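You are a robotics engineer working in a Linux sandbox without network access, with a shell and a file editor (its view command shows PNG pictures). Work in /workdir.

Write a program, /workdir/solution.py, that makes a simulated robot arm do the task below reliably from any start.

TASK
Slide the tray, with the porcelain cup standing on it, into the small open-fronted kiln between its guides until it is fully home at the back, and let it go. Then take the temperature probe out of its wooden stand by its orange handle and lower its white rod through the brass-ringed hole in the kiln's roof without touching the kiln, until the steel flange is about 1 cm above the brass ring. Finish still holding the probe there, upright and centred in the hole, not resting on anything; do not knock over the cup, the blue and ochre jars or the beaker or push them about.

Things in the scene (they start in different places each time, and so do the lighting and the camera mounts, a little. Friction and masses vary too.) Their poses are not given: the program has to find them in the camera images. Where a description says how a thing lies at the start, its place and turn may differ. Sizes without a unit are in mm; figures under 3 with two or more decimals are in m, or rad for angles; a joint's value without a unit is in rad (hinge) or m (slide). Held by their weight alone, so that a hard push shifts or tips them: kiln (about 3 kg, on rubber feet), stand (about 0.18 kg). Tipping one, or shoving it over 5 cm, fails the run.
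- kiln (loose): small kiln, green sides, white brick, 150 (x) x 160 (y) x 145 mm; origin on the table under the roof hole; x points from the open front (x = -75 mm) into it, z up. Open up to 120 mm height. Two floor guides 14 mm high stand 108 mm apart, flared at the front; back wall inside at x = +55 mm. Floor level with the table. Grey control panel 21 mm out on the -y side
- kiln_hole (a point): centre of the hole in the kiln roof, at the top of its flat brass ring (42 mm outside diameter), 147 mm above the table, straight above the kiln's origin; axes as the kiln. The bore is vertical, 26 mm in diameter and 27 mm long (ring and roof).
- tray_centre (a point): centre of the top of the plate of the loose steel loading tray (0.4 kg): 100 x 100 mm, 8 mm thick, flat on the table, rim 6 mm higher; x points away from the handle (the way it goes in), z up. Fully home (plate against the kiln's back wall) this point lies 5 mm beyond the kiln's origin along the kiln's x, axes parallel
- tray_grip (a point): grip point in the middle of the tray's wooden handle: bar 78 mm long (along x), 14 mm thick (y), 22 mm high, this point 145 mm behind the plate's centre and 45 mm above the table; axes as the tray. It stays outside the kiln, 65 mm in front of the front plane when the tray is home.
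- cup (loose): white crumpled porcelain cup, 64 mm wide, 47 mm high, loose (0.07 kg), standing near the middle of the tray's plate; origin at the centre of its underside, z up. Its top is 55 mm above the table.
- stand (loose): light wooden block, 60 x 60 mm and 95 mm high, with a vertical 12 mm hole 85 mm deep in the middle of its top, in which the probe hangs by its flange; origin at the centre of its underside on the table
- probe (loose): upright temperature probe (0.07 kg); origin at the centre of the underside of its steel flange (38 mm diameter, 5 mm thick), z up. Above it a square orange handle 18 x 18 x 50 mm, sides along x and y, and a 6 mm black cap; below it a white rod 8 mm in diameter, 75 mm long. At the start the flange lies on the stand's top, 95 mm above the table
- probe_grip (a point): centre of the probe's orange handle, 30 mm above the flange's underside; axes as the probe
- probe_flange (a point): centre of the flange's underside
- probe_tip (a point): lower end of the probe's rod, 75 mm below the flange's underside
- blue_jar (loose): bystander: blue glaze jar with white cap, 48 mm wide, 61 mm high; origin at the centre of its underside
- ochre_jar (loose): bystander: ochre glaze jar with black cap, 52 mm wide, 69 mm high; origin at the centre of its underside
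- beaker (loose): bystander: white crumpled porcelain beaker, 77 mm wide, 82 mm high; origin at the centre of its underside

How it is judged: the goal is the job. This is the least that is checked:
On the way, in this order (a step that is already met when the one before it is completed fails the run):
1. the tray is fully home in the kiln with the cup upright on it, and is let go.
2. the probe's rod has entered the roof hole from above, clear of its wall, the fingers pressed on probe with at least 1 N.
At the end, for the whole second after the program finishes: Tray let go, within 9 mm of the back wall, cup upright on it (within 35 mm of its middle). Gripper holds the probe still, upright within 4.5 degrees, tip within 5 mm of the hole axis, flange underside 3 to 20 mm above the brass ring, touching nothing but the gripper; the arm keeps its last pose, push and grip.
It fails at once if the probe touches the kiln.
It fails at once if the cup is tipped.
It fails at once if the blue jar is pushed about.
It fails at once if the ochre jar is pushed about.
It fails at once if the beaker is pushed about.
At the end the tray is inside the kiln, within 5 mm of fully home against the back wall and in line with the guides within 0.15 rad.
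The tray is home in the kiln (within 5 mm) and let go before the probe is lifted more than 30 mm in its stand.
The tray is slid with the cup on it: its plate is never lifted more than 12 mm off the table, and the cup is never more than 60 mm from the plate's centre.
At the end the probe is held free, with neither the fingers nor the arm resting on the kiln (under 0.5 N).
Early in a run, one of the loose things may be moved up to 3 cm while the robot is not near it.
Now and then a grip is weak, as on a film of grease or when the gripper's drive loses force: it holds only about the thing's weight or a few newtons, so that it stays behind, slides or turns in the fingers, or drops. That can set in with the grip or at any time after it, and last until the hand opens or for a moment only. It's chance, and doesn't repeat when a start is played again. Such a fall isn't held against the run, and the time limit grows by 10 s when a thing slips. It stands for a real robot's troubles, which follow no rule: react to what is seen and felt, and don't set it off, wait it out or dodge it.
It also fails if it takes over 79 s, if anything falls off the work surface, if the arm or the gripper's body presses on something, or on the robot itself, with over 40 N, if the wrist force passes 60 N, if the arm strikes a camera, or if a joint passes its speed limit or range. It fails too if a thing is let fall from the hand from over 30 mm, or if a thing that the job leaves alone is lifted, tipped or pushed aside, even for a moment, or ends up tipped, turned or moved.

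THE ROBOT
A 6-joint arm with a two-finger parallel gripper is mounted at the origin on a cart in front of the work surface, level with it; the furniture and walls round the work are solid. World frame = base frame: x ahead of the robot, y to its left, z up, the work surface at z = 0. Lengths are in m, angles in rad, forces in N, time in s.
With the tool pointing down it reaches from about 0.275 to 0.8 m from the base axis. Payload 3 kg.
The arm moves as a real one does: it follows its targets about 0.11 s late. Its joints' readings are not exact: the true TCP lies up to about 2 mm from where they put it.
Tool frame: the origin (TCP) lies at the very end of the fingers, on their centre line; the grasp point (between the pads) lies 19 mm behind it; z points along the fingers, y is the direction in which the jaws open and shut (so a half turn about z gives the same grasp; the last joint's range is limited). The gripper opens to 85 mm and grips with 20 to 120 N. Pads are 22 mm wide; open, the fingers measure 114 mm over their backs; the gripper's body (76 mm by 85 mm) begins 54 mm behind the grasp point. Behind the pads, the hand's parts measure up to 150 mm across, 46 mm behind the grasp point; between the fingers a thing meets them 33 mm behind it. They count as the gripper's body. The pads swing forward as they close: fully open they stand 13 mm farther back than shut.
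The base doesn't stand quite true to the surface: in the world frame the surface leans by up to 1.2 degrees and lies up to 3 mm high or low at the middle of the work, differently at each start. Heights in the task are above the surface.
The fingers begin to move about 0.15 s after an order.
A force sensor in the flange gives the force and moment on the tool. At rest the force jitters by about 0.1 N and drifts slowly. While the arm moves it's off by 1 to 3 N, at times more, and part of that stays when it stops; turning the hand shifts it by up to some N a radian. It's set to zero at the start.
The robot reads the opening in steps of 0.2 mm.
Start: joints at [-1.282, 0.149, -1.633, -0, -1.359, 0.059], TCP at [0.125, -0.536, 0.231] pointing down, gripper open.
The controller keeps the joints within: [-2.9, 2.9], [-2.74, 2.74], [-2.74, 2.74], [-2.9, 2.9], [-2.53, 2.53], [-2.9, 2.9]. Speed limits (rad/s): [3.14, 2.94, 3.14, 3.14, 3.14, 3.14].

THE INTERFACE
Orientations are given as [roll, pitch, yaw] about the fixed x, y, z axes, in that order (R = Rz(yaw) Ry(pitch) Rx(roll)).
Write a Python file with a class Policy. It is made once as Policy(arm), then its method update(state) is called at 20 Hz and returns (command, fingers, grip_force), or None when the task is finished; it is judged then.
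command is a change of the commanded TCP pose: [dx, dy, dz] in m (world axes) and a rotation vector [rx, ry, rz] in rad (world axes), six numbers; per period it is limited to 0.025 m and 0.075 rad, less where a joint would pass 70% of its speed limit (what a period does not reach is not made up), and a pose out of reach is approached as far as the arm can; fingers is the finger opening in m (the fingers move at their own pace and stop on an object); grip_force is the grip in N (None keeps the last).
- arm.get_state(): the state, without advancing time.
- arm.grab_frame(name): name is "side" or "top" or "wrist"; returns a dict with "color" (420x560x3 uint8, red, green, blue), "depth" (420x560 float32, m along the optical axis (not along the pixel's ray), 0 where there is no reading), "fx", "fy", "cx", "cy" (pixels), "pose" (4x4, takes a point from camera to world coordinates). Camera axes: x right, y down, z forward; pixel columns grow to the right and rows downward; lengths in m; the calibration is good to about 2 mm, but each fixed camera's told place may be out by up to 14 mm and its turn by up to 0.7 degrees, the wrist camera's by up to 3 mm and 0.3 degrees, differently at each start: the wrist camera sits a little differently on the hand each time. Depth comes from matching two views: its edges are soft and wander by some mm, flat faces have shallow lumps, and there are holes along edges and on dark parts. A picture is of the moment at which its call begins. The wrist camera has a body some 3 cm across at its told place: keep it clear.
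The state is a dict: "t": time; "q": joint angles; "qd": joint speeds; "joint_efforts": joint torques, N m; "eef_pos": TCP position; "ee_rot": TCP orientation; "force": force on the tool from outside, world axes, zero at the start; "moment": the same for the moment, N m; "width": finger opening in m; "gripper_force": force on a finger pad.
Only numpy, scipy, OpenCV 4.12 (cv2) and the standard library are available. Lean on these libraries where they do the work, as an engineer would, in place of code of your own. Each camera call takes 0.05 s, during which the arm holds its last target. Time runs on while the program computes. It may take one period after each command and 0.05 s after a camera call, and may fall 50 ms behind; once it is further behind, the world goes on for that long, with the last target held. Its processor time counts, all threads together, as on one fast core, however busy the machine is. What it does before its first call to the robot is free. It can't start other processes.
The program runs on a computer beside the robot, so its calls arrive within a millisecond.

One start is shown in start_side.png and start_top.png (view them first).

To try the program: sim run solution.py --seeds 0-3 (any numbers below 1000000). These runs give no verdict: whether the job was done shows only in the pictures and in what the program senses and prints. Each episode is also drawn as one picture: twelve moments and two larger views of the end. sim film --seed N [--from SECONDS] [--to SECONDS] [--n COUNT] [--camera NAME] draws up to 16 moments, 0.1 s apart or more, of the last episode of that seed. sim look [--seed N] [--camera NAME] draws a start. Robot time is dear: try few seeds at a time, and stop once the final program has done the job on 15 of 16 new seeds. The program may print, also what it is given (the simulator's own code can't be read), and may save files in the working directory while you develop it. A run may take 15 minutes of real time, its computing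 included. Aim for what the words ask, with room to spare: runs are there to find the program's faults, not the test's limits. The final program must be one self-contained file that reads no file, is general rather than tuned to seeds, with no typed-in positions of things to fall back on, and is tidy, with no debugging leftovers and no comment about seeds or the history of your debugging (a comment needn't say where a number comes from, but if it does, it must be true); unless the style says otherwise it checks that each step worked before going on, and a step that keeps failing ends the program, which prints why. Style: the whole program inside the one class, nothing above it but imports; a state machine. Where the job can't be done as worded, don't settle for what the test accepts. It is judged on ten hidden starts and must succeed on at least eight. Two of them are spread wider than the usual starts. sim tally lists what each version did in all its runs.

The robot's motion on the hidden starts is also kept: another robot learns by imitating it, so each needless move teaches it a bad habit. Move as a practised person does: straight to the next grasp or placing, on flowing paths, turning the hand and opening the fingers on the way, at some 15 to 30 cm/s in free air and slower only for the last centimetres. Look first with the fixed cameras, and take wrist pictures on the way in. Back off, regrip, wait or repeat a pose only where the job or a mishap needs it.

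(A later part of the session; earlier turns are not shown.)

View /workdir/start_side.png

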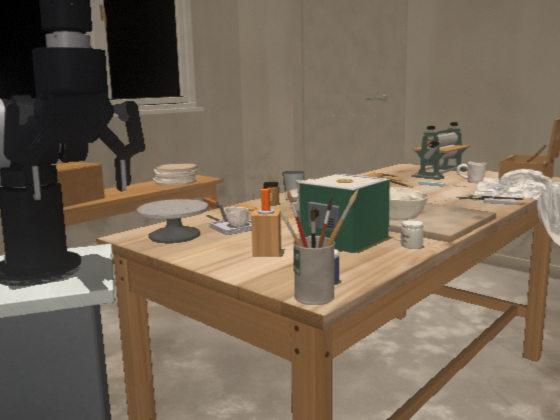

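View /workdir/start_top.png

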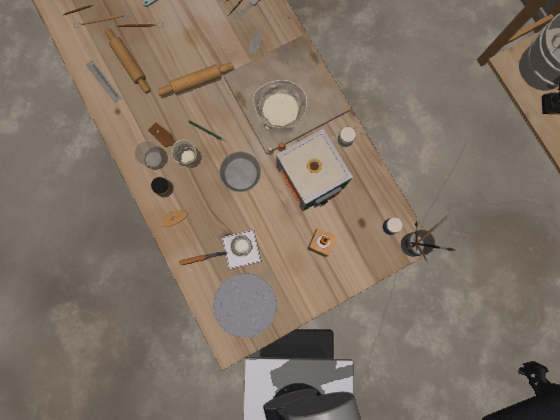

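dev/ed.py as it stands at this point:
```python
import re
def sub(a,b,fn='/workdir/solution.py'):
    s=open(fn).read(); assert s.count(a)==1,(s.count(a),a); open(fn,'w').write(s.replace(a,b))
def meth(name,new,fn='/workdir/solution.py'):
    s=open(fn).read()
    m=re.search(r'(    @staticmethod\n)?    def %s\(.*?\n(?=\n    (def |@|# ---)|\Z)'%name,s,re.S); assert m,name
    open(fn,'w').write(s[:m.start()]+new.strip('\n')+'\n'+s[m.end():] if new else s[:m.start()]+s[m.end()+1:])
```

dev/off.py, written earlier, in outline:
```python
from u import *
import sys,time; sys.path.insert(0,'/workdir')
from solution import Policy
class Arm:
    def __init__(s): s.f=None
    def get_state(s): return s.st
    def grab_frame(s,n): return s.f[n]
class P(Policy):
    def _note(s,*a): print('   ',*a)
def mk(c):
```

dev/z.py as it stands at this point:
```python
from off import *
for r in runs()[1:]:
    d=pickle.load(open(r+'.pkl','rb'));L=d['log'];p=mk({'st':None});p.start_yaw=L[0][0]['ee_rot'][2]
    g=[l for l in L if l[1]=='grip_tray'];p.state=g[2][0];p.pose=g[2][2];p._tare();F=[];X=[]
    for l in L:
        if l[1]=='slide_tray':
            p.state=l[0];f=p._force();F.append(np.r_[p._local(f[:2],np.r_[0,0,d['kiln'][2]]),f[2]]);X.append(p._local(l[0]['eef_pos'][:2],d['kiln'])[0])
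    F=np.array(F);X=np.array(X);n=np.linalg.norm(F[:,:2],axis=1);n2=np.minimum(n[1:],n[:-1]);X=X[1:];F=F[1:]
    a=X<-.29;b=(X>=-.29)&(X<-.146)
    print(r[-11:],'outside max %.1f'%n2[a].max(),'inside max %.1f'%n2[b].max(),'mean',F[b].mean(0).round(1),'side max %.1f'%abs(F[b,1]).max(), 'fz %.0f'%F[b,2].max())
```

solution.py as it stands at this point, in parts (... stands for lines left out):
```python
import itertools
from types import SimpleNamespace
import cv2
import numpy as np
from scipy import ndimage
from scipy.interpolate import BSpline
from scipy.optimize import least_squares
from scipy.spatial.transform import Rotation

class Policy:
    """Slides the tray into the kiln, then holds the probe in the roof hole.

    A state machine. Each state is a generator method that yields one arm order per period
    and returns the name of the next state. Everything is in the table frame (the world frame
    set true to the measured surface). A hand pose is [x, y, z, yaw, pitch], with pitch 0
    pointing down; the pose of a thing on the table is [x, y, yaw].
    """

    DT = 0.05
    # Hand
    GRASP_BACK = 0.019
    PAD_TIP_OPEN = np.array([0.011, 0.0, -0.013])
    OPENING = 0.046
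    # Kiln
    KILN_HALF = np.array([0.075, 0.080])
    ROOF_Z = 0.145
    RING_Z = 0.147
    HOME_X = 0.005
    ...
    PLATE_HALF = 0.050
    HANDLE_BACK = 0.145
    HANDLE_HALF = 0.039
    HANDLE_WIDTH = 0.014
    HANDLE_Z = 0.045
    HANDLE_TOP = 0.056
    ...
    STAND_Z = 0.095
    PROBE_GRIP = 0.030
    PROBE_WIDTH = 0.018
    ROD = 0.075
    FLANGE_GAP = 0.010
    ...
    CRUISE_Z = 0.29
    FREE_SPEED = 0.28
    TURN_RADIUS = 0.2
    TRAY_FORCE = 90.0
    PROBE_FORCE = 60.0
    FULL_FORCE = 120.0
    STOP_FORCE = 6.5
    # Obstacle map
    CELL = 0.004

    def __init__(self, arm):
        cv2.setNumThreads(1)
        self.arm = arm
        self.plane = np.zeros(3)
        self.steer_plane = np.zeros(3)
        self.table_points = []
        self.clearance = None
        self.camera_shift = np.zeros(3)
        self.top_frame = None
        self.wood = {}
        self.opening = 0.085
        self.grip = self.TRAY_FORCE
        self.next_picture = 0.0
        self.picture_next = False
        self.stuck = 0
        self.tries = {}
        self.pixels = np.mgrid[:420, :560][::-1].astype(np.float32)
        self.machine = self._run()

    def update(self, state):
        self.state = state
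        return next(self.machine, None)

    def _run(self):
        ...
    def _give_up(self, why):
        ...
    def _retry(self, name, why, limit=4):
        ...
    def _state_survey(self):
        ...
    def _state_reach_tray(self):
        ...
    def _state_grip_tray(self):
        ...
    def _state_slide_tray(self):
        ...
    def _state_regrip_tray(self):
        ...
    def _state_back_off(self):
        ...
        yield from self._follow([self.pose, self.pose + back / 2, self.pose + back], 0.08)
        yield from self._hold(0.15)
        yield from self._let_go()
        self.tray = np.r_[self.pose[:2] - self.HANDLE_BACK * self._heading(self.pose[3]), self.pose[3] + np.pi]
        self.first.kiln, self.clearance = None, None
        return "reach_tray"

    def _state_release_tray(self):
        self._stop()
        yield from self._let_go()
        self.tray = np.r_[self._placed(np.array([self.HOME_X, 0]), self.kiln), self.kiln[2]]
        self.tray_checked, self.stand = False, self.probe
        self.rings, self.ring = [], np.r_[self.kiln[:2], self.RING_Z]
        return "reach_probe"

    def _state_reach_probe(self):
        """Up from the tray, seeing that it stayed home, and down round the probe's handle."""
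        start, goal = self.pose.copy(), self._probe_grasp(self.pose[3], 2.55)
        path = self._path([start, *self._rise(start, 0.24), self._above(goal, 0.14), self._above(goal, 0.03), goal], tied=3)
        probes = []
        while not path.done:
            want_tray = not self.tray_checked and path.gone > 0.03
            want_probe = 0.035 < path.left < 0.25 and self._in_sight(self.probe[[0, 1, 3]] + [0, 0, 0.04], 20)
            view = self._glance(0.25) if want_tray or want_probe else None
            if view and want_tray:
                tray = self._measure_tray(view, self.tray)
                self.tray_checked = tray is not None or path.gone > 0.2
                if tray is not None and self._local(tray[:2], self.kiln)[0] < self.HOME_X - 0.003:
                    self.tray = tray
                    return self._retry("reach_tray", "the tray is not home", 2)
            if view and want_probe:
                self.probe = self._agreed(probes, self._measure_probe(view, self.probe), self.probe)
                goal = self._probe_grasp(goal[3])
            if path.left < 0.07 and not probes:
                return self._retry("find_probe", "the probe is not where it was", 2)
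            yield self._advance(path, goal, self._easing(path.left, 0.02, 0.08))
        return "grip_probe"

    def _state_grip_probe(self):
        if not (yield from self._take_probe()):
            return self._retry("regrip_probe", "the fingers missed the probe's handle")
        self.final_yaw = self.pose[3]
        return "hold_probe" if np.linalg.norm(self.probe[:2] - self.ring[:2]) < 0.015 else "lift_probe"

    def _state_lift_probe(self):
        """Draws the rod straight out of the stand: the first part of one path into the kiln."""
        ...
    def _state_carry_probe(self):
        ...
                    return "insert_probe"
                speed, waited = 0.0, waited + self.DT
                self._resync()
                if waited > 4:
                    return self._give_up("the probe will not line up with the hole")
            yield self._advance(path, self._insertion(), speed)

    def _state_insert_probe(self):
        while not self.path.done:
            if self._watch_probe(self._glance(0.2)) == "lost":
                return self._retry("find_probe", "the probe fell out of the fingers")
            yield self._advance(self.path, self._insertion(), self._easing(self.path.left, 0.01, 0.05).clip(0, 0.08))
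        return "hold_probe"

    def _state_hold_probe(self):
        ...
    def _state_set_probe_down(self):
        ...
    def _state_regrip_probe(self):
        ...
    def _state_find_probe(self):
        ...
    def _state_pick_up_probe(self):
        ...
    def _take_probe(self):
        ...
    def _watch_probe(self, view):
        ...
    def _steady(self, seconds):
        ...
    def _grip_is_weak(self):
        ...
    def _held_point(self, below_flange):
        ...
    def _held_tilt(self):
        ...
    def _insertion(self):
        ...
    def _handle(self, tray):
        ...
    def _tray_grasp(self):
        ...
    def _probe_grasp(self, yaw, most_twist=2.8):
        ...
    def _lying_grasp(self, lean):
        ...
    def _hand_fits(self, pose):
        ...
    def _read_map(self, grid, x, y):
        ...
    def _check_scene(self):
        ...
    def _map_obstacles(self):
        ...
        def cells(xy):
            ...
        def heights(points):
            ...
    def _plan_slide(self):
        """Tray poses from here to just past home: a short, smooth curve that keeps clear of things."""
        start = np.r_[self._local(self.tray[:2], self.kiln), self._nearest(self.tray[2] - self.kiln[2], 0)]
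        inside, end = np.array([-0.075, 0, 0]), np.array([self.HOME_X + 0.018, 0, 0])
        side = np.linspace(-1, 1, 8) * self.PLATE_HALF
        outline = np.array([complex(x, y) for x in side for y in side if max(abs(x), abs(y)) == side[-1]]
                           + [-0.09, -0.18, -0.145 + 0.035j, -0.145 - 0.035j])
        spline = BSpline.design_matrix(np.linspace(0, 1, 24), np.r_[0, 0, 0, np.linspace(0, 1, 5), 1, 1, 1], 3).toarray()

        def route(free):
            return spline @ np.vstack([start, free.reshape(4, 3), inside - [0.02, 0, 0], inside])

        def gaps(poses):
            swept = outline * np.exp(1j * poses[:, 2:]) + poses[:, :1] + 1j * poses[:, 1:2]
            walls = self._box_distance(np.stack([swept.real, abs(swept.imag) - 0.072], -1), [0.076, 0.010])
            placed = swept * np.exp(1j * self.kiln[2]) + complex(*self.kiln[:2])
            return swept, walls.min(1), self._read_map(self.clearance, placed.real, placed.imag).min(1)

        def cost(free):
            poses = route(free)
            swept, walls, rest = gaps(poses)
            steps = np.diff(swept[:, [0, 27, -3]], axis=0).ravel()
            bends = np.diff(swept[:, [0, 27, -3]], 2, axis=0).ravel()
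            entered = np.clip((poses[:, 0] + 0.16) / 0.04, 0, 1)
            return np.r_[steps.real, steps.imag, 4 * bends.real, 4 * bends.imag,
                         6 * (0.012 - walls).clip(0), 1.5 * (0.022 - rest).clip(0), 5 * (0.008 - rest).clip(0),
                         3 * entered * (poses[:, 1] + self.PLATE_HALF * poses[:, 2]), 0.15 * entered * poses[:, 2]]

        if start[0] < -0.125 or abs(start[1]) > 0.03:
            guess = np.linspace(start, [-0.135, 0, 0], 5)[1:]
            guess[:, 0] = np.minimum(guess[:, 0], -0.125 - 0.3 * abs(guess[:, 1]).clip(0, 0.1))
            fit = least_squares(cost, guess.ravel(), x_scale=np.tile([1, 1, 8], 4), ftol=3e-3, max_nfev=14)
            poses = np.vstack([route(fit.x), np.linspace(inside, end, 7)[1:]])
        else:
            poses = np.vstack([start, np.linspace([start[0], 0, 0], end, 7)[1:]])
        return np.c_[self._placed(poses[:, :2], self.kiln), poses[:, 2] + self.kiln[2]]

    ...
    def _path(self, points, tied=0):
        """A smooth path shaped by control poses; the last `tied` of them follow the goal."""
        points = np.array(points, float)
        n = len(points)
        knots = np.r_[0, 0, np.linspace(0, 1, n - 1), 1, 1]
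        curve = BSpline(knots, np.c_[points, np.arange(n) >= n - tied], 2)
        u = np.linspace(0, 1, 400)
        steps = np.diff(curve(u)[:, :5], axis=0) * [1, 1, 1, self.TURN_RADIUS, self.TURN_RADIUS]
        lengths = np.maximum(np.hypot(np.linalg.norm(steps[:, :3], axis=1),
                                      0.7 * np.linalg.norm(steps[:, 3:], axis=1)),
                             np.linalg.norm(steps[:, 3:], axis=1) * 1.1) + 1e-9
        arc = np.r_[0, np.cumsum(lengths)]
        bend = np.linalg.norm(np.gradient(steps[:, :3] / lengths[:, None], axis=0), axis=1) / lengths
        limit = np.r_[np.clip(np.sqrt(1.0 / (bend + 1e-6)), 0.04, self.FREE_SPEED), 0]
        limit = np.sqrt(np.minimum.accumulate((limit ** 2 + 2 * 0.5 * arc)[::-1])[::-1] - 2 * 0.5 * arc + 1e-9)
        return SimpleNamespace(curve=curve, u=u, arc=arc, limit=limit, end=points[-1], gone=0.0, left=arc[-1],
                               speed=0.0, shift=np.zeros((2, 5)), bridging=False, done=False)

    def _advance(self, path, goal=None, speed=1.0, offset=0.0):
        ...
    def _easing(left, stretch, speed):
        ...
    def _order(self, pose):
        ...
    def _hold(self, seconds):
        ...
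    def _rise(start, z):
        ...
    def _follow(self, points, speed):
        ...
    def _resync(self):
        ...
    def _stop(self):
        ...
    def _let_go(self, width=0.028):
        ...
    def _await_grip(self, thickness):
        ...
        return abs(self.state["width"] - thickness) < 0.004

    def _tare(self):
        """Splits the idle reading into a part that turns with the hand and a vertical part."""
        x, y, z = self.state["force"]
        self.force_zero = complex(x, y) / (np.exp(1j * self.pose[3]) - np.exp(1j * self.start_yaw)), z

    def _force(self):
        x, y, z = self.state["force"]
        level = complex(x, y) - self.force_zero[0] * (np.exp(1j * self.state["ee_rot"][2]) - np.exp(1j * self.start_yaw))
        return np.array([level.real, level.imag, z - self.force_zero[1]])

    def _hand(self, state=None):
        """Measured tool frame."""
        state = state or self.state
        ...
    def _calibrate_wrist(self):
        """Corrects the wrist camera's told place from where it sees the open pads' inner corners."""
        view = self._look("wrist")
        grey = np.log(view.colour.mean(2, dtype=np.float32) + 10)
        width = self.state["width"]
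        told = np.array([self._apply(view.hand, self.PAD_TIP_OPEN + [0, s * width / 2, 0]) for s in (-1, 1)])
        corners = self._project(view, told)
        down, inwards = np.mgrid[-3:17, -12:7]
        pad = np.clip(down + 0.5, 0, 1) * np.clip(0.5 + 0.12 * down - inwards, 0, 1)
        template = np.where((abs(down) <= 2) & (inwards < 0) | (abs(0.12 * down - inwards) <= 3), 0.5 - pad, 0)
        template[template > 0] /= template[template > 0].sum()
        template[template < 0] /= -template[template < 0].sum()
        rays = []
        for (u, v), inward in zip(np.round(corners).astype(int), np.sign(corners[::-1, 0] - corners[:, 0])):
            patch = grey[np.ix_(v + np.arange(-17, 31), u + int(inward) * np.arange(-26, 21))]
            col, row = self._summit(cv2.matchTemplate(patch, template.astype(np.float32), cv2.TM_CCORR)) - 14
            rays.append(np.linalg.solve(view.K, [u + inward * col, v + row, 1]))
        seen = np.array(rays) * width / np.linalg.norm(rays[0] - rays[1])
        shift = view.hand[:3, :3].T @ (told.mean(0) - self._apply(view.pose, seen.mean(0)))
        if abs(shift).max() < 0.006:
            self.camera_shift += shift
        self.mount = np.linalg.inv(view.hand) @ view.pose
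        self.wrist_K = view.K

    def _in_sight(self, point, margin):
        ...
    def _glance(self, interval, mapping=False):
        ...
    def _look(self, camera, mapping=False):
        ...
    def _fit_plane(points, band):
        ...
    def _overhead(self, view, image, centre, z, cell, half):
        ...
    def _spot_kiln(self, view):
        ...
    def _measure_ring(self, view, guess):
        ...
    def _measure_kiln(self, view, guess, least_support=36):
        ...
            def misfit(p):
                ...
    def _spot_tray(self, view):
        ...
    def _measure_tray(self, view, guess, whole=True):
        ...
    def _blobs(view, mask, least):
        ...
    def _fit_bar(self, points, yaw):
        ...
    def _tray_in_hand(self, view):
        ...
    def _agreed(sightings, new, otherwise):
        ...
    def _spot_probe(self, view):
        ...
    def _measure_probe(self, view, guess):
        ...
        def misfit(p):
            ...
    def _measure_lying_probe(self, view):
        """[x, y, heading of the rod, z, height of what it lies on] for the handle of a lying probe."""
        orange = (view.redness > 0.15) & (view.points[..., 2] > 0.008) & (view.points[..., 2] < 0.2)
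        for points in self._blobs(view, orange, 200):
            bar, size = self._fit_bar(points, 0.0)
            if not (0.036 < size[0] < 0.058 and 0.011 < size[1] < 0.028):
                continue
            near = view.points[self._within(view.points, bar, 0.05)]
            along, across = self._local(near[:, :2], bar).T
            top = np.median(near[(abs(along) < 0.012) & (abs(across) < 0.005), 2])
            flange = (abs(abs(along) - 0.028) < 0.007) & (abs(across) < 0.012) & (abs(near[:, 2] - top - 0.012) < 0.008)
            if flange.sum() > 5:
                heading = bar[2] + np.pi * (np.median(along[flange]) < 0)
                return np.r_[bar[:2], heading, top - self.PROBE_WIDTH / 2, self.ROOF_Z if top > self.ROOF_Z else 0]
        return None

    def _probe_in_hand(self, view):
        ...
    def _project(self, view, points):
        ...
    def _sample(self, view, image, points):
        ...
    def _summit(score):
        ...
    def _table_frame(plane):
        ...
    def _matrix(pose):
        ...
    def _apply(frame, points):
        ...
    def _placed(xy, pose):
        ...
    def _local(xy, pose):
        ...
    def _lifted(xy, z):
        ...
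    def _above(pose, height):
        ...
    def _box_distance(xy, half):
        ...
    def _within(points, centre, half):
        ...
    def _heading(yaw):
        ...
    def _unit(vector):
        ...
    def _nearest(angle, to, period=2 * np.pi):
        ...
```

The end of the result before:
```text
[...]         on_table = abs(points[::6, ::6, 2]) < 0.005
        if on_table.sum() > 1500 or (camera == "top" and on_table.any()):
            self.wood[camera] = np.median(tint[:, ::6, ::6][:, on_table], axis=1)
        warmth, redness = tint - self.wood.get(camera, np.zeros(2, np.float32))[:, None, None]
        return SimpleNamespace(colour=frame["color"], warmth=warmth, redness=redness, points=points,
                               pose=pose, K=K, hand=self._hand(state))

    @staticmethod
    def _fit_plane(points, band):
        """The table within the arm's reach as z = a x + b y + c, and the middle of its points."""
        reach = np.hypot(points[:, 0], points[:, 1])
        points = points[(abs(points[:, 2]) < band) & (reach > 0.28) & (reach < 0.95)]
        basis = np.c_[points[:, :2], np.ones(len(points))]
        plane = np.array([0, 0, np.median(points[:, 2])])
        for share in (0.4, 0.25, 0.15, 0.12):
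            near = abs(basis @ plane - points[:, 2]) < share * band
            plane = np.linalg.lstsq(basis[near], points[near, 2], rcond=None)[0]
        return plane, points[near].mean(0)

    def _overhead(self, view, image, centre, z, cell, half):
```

```bash
cd /workdir/dev; cat > e1.py <<'E'
from ed import *
sub("if abs(shift).max() < 0.006:","if abs(shift).max() < 0.008:")
meth('__init__','''
    def __init__(self, arm):
        cv2.setNumThreads(1)
        self.arm = arm
        self.machine = self._run()
        self.tries = {}
        # What is known of the scene
        self.kiln = self.tray = self.probe = self.stand = self.ring = self.held = None
        self.heights = self.clearance = None
        self.plane, self.table_points = np.zeros(3), []
        # Cameras
        self.pixels = np.mgrid[:420, :560][::-1].astype(np.float32)
        self.camera_shift, self.top_frame, self.wood = np.zeros(3), None, {}
        self.next_picture, self.picture_next = 0.0, False
        # Orders
        self.opening, self.grip = 0.085, self.TRAY_FORCE
        self.steer_plane, self.stuck = np.zeros(3), 0
''')
sub('''    pointing down; the pose of a thing on the table is [x, y, yaw].
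''','''    pointing down; the pose of a thing on the table is [x, y, yaw].

    The job:   survey > reach_tray > grip_tray > slide_tray > release_tray > reach_probe
               > grip_probe > lift_probe > carry_probe > insert_probe > hold_probe
    Mishaps:   regrip_tray, back_off, set_probe_down, regrip_probe, find_probe, pick_up_probe
''')
sub('''        path = self._path([start, *self._rise(start, 0.24), self._above(goal, 0.14), self._above(goal, 0.03), goal], tied=3)
''','''        path = self._path([start, *self._rise(start, 0.24),
                           self._above(goal, 0.14), self._above(goal, 0.03), goal], tied=3)
''')
sub('''        spline = BSpline.design_matrix(np.linspace(0, 1, 24), np.r_[0, 0, 0, np.linspace(0, 1, 5), 1, 1, 1], 3).toarray()
''','''        knots = np.r_[0, 0, 0, np.linspace(0, 1, 5), 1, 1, 1]
        spline = BSpline.design_matrix(np.linspace(0, 1, 24), knots, 3).toarray()
''')
sub('''            steps = np.diff(swept[:, [0, 27, -3]], axis=0).ravel()
            bends = np.diff(swept[:, [0, 27, -3]], 2, axis=0).ravel()
''','''            ends = swept[:, [0, -5, -3]]  # two opposite corners and the handle's end
            steps, bends = np.diff(ends, axis=0).ravel(), np.diff(ends, 2, axis=0).ravel()
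''')
sub('''        level = complex(x, y) - self.force_zero[0] * (np.exp(1j * self.state["ee_rot"][2]) - np.exp(1j * self.start_yaw))
''','''        turned = np.exp(1j * self.state["ee_rot"][2]) - np.exp(1j * self.start_yaw)
        level = complex(x, y) - self.force_zero[0] * turned
''')
sub("    def _force(self):\n",'''    def _force(self):
        """Force on the tool, less its idle reading."""
''')
sub('''            flange = (abs(abs(along) - 0.028) < 0.007) & (abs(across) < 0.012) & (abs(near[:, 2] - top - 0.012) < 0.008)
''','''            flange = (abs(abs(along) - 0.028) < 0.007) & (abs(across) < 0.012)
            flange &= abs(near[:, 2] - top - 0.012) < 0.008
''')
sub('''        limit = np.sqrt(np.minimum.accumulate(''','''        # Brake ahead of bends and of the end.
        limit = np.sqrt(np.minimum.accumulate(''')
sub('''    def _state_insert_probe(self):
''','''    def _state_insert_probe(self):
        """Lowers the rod through the hole."""
''')
sub("self._easing(self.path.left, 0.01, 0.05).clip(0, 0.08))","min(self._easing(self.path.left, 0.01, 0.05), 0.08))")
sub('''    def _state_release_tray(self):
''','''    def _state_release_tray(self):
        """Stops pushing and opens the hand."""
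''')
sub('''    def _state_grip_probe(self):
''','''    def _state_grip_probe(self):
        """Closes on the upright probe, in its stand or, after a fall, in the roof hole."""
''')
E
python3 e1.py; awk 'length>120{print FILENAME": "FNR}' ../solution.py; python3 -m pyflakes ../solution.py 2>&1 | head
cat > z.py <<'E'
from off import *
from scipy.spatial.transform import Rotation as R
rng=np.random.default_rng(0);C=caps()
for c in C:
    p=mk(c);p._calibrate_wrist();v=p._look('top');p.tray=p._spot_tray(v);print(p._spot_kiln(v),p.tray,p._spot_probe(v)[:2],p.plane)
c=C[1];p=mk(c);p._calibrate_wrist();v=p._look('top');p.tray=p._spot_tray(v);p.kiln=p._spot_kiln(v);p.probe=p._spot_probe(v)
from types import SimpleNamespace as S
p.first=S(view=v,own=(p.kiln,p.tray));p.top_shift=np.zeros(2);p.wrist_points=[np.zeros((0,3))];p._map_obstacles()
side=np.linspace(-.05,.05,21);O=np.array([(x,y) for x in side for y in side if max(abs(x),abs(y))>.0499]+[(-.18,0),(-.145,.03),(-.145,-.03)])
def gap(q):
    w=p._placed(O,q);l=p._local(w,p.kiln);return p._box_distance(np.c_[l[:,0],abs(l[:,1])-.072],[.076,.01]).min(),p._read_map(p.clearance,*w.T).min(),p._box_distance(l,p.KILN_HALF).min()
res=[];sight=[]
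while len(res)<150:
    p.kiln=np.r_[rng.uniform(.59,.75),rng.uniform(-.2,.0),np.radians(rng.uniform(-82,-38))]
    p.tray=np.r_[rng.uniform(.41,.61),rng.uniform(0,.28),np.radians(rng.uniform(-135,-50))]
    g=gap(p.tray)
    if g[2]<.012 or g[1]<.005 or min(gap(np.r_[p._placed(np.array([x,0]),p.kiln),p.kiln[2]])[1] for x in (-.11,-.07,0))<.002: continue
    t=time.process_time();r=p._plan_slide();t=time.process_time()-t;G=np.array([gap(q) for q in r]);l=p._local(r[:,:2],p.kiln)
    res.append(np.r_[G[:,0].min(),G[:,1].min(),t,p._local(p.tray[:2],p.kiln),p.tray[2]-p.kiln[2]])
    # kinematic dry run of the first sweep
    q=mk(c);q.mount,q.wrist_K=p.mount,p.wrist_K;q.kiln,q.tray,q.probe=p.kiln,p.tray,p.probe;st=dict(c['st']);q.state=st
    q.sent_pos=np.array(st['eef_pos']);q.sent_rot=R.from_euler('xyz',st['ee_rot']).as_matrix();q.pose=np.r_[q.sent_pos,st['ee_rot'][2],0];n=[0,0]
    def look(*a): st['t']+=.05;return 1
    def mk_(v,g): n[0]+=1;return g
    def mt(v,g): n[1]+=1;return g
    q._look=look;q._measure_kiln=mk_;q._measure_tray=mt;q._measure_probe=lambda *a:None;H=[(st['eef_pos'],st['ee_rot'])]*3;q._retry=lambda *a:'done'
    for _ in q._state_reach_tray():
        H.append((q.sent_pos,R.from_matrix(q.sent_rot).as_euler('xyz')));st['eef_pos'],st['ee_rot']=H[-3];st['t']+=.05
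    sight.append(n)
res=np.array(res);print(np.percentile(res[:,:3],[0,3,10,50,100],axis=0));print(res[(res[:,0]<.006)|(res[:,1]<0)]);s=np.array(sight);print(np.bincount(s[:,0]),np.bincount(s[:,1]))
E
OMP_NUM_THREADS=1 python3 z.py
```

```text
[ 0.6462 -0.0249  5.0798] [ 0.5089  0.1854 -1.4661] [ 0.4364 -0.1205] [-0.0023  0.0126  0.0001]
[ 0.6336 -0.1282  5.368 ] [ 0.5592  0.0763 -1.5359] [ 0.4183 -0.153 ] [-0.0136  0.0061  0.0068]
[ 0.6175 -0.0862  5.2602] [ 0.5494  0.0645 -1.6057] [ 0.4203 -0.0995] [ 0.0167 -0.0027 -0.0093]
[ 0.6259 -0.1527  5.0963] [ 0.5146  0.0748 -1.6057] [ 0.394  -0.1503] [-0.0138 -0.003   0.0082]
[ 0.6728 -0.0649  5.1131] [ 0.4422  0.0728 -2.0944] [ 0.4671 -0.0716] [ 0.0054  0.0187 -0.0052]
[ 0.6737 -0.1657  5.168 ] [ 0.546   0.0807 -1.9548] [ 0.4441 -0.1513] [ 0.0005  0.0177 -0.0023]
[ 0.6415 -0.1539  5.2046] [ 0.4899  0.214  -1.4661] [ 0.4125 -0.1175] [-0.007  -0.0025  0.0044]
[ 0.6439 -0.0388  5.315 ] [ 0.4661  0.2506 -1.117 ] [ 0.429  -0.1526] [-0.0053  0.0005  0.003 ]
[ 0.6946 -0.0377  5.1552] [ 0.5722  0.0874 -1.6755] [ 0.4712 -0.1146] [ 0.0226  0.0173 -0.0149]
[ 0.7214 -0.0567  5.3073] [ 0.4818  0.1992 -1.1868] [ 0.4793 -0.0347] [-0.0066 -0.0086  0.0047]
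[ 0.6647 -0.0528  5.0906] [ 0.4628  0.2132 -1.8151] [ 0.4725 -0.1309] [ 0.0057 -0.0072 -0.0024]
[ 0.6521 -0.1139  5.122 ] [ 0.47    0.0484 -1.5359] [ 0.4245 -0.102 ] [-0.0105  0.0171  0.0038]
[[ 0.0094 -0.0175  0.0089]
 [ 0.0107 -0.0065  0.0125]
 [ 0.011   0.0069  0.0145]
 [ 0.0115  0.0209  0.0213]
 [ 0.012   0.0544  0.0564]]
[[ 0.0114 -0.0027  0.0154 -0.283  -0.0055 -1.0624]
 [ 0.0113 -0.0104  0.0221 -0.3167  0.1785 -1.3075]
 [ 0.011  -0.0175  0.0217 -0.3853  0.1361 -1.6582]
 [ 0.0113 -0.004   0.0188 -0.3941  0.1486 -1.0599]
 [ 0.0118 -0.0135  0.0231 -0.2213 -0.0444 -0.6022]
 [ 0.0115 -0.0009  0.0209 -0.2096 -0.0903 -0.994 ]
 [ 0.0119 -0.0145  0.0214 -0.2165 -0.0346 -0.067 ]
 [ 0.0114 -0.0056  0.0203 -0.2185 -0.1164 -0.4352]
 [ 0.0112 -0.0074  0.0133 -0.2891 -0.1289 -1.0036]]
[  0   0 121  29] [  0   0   0 126  24]
```

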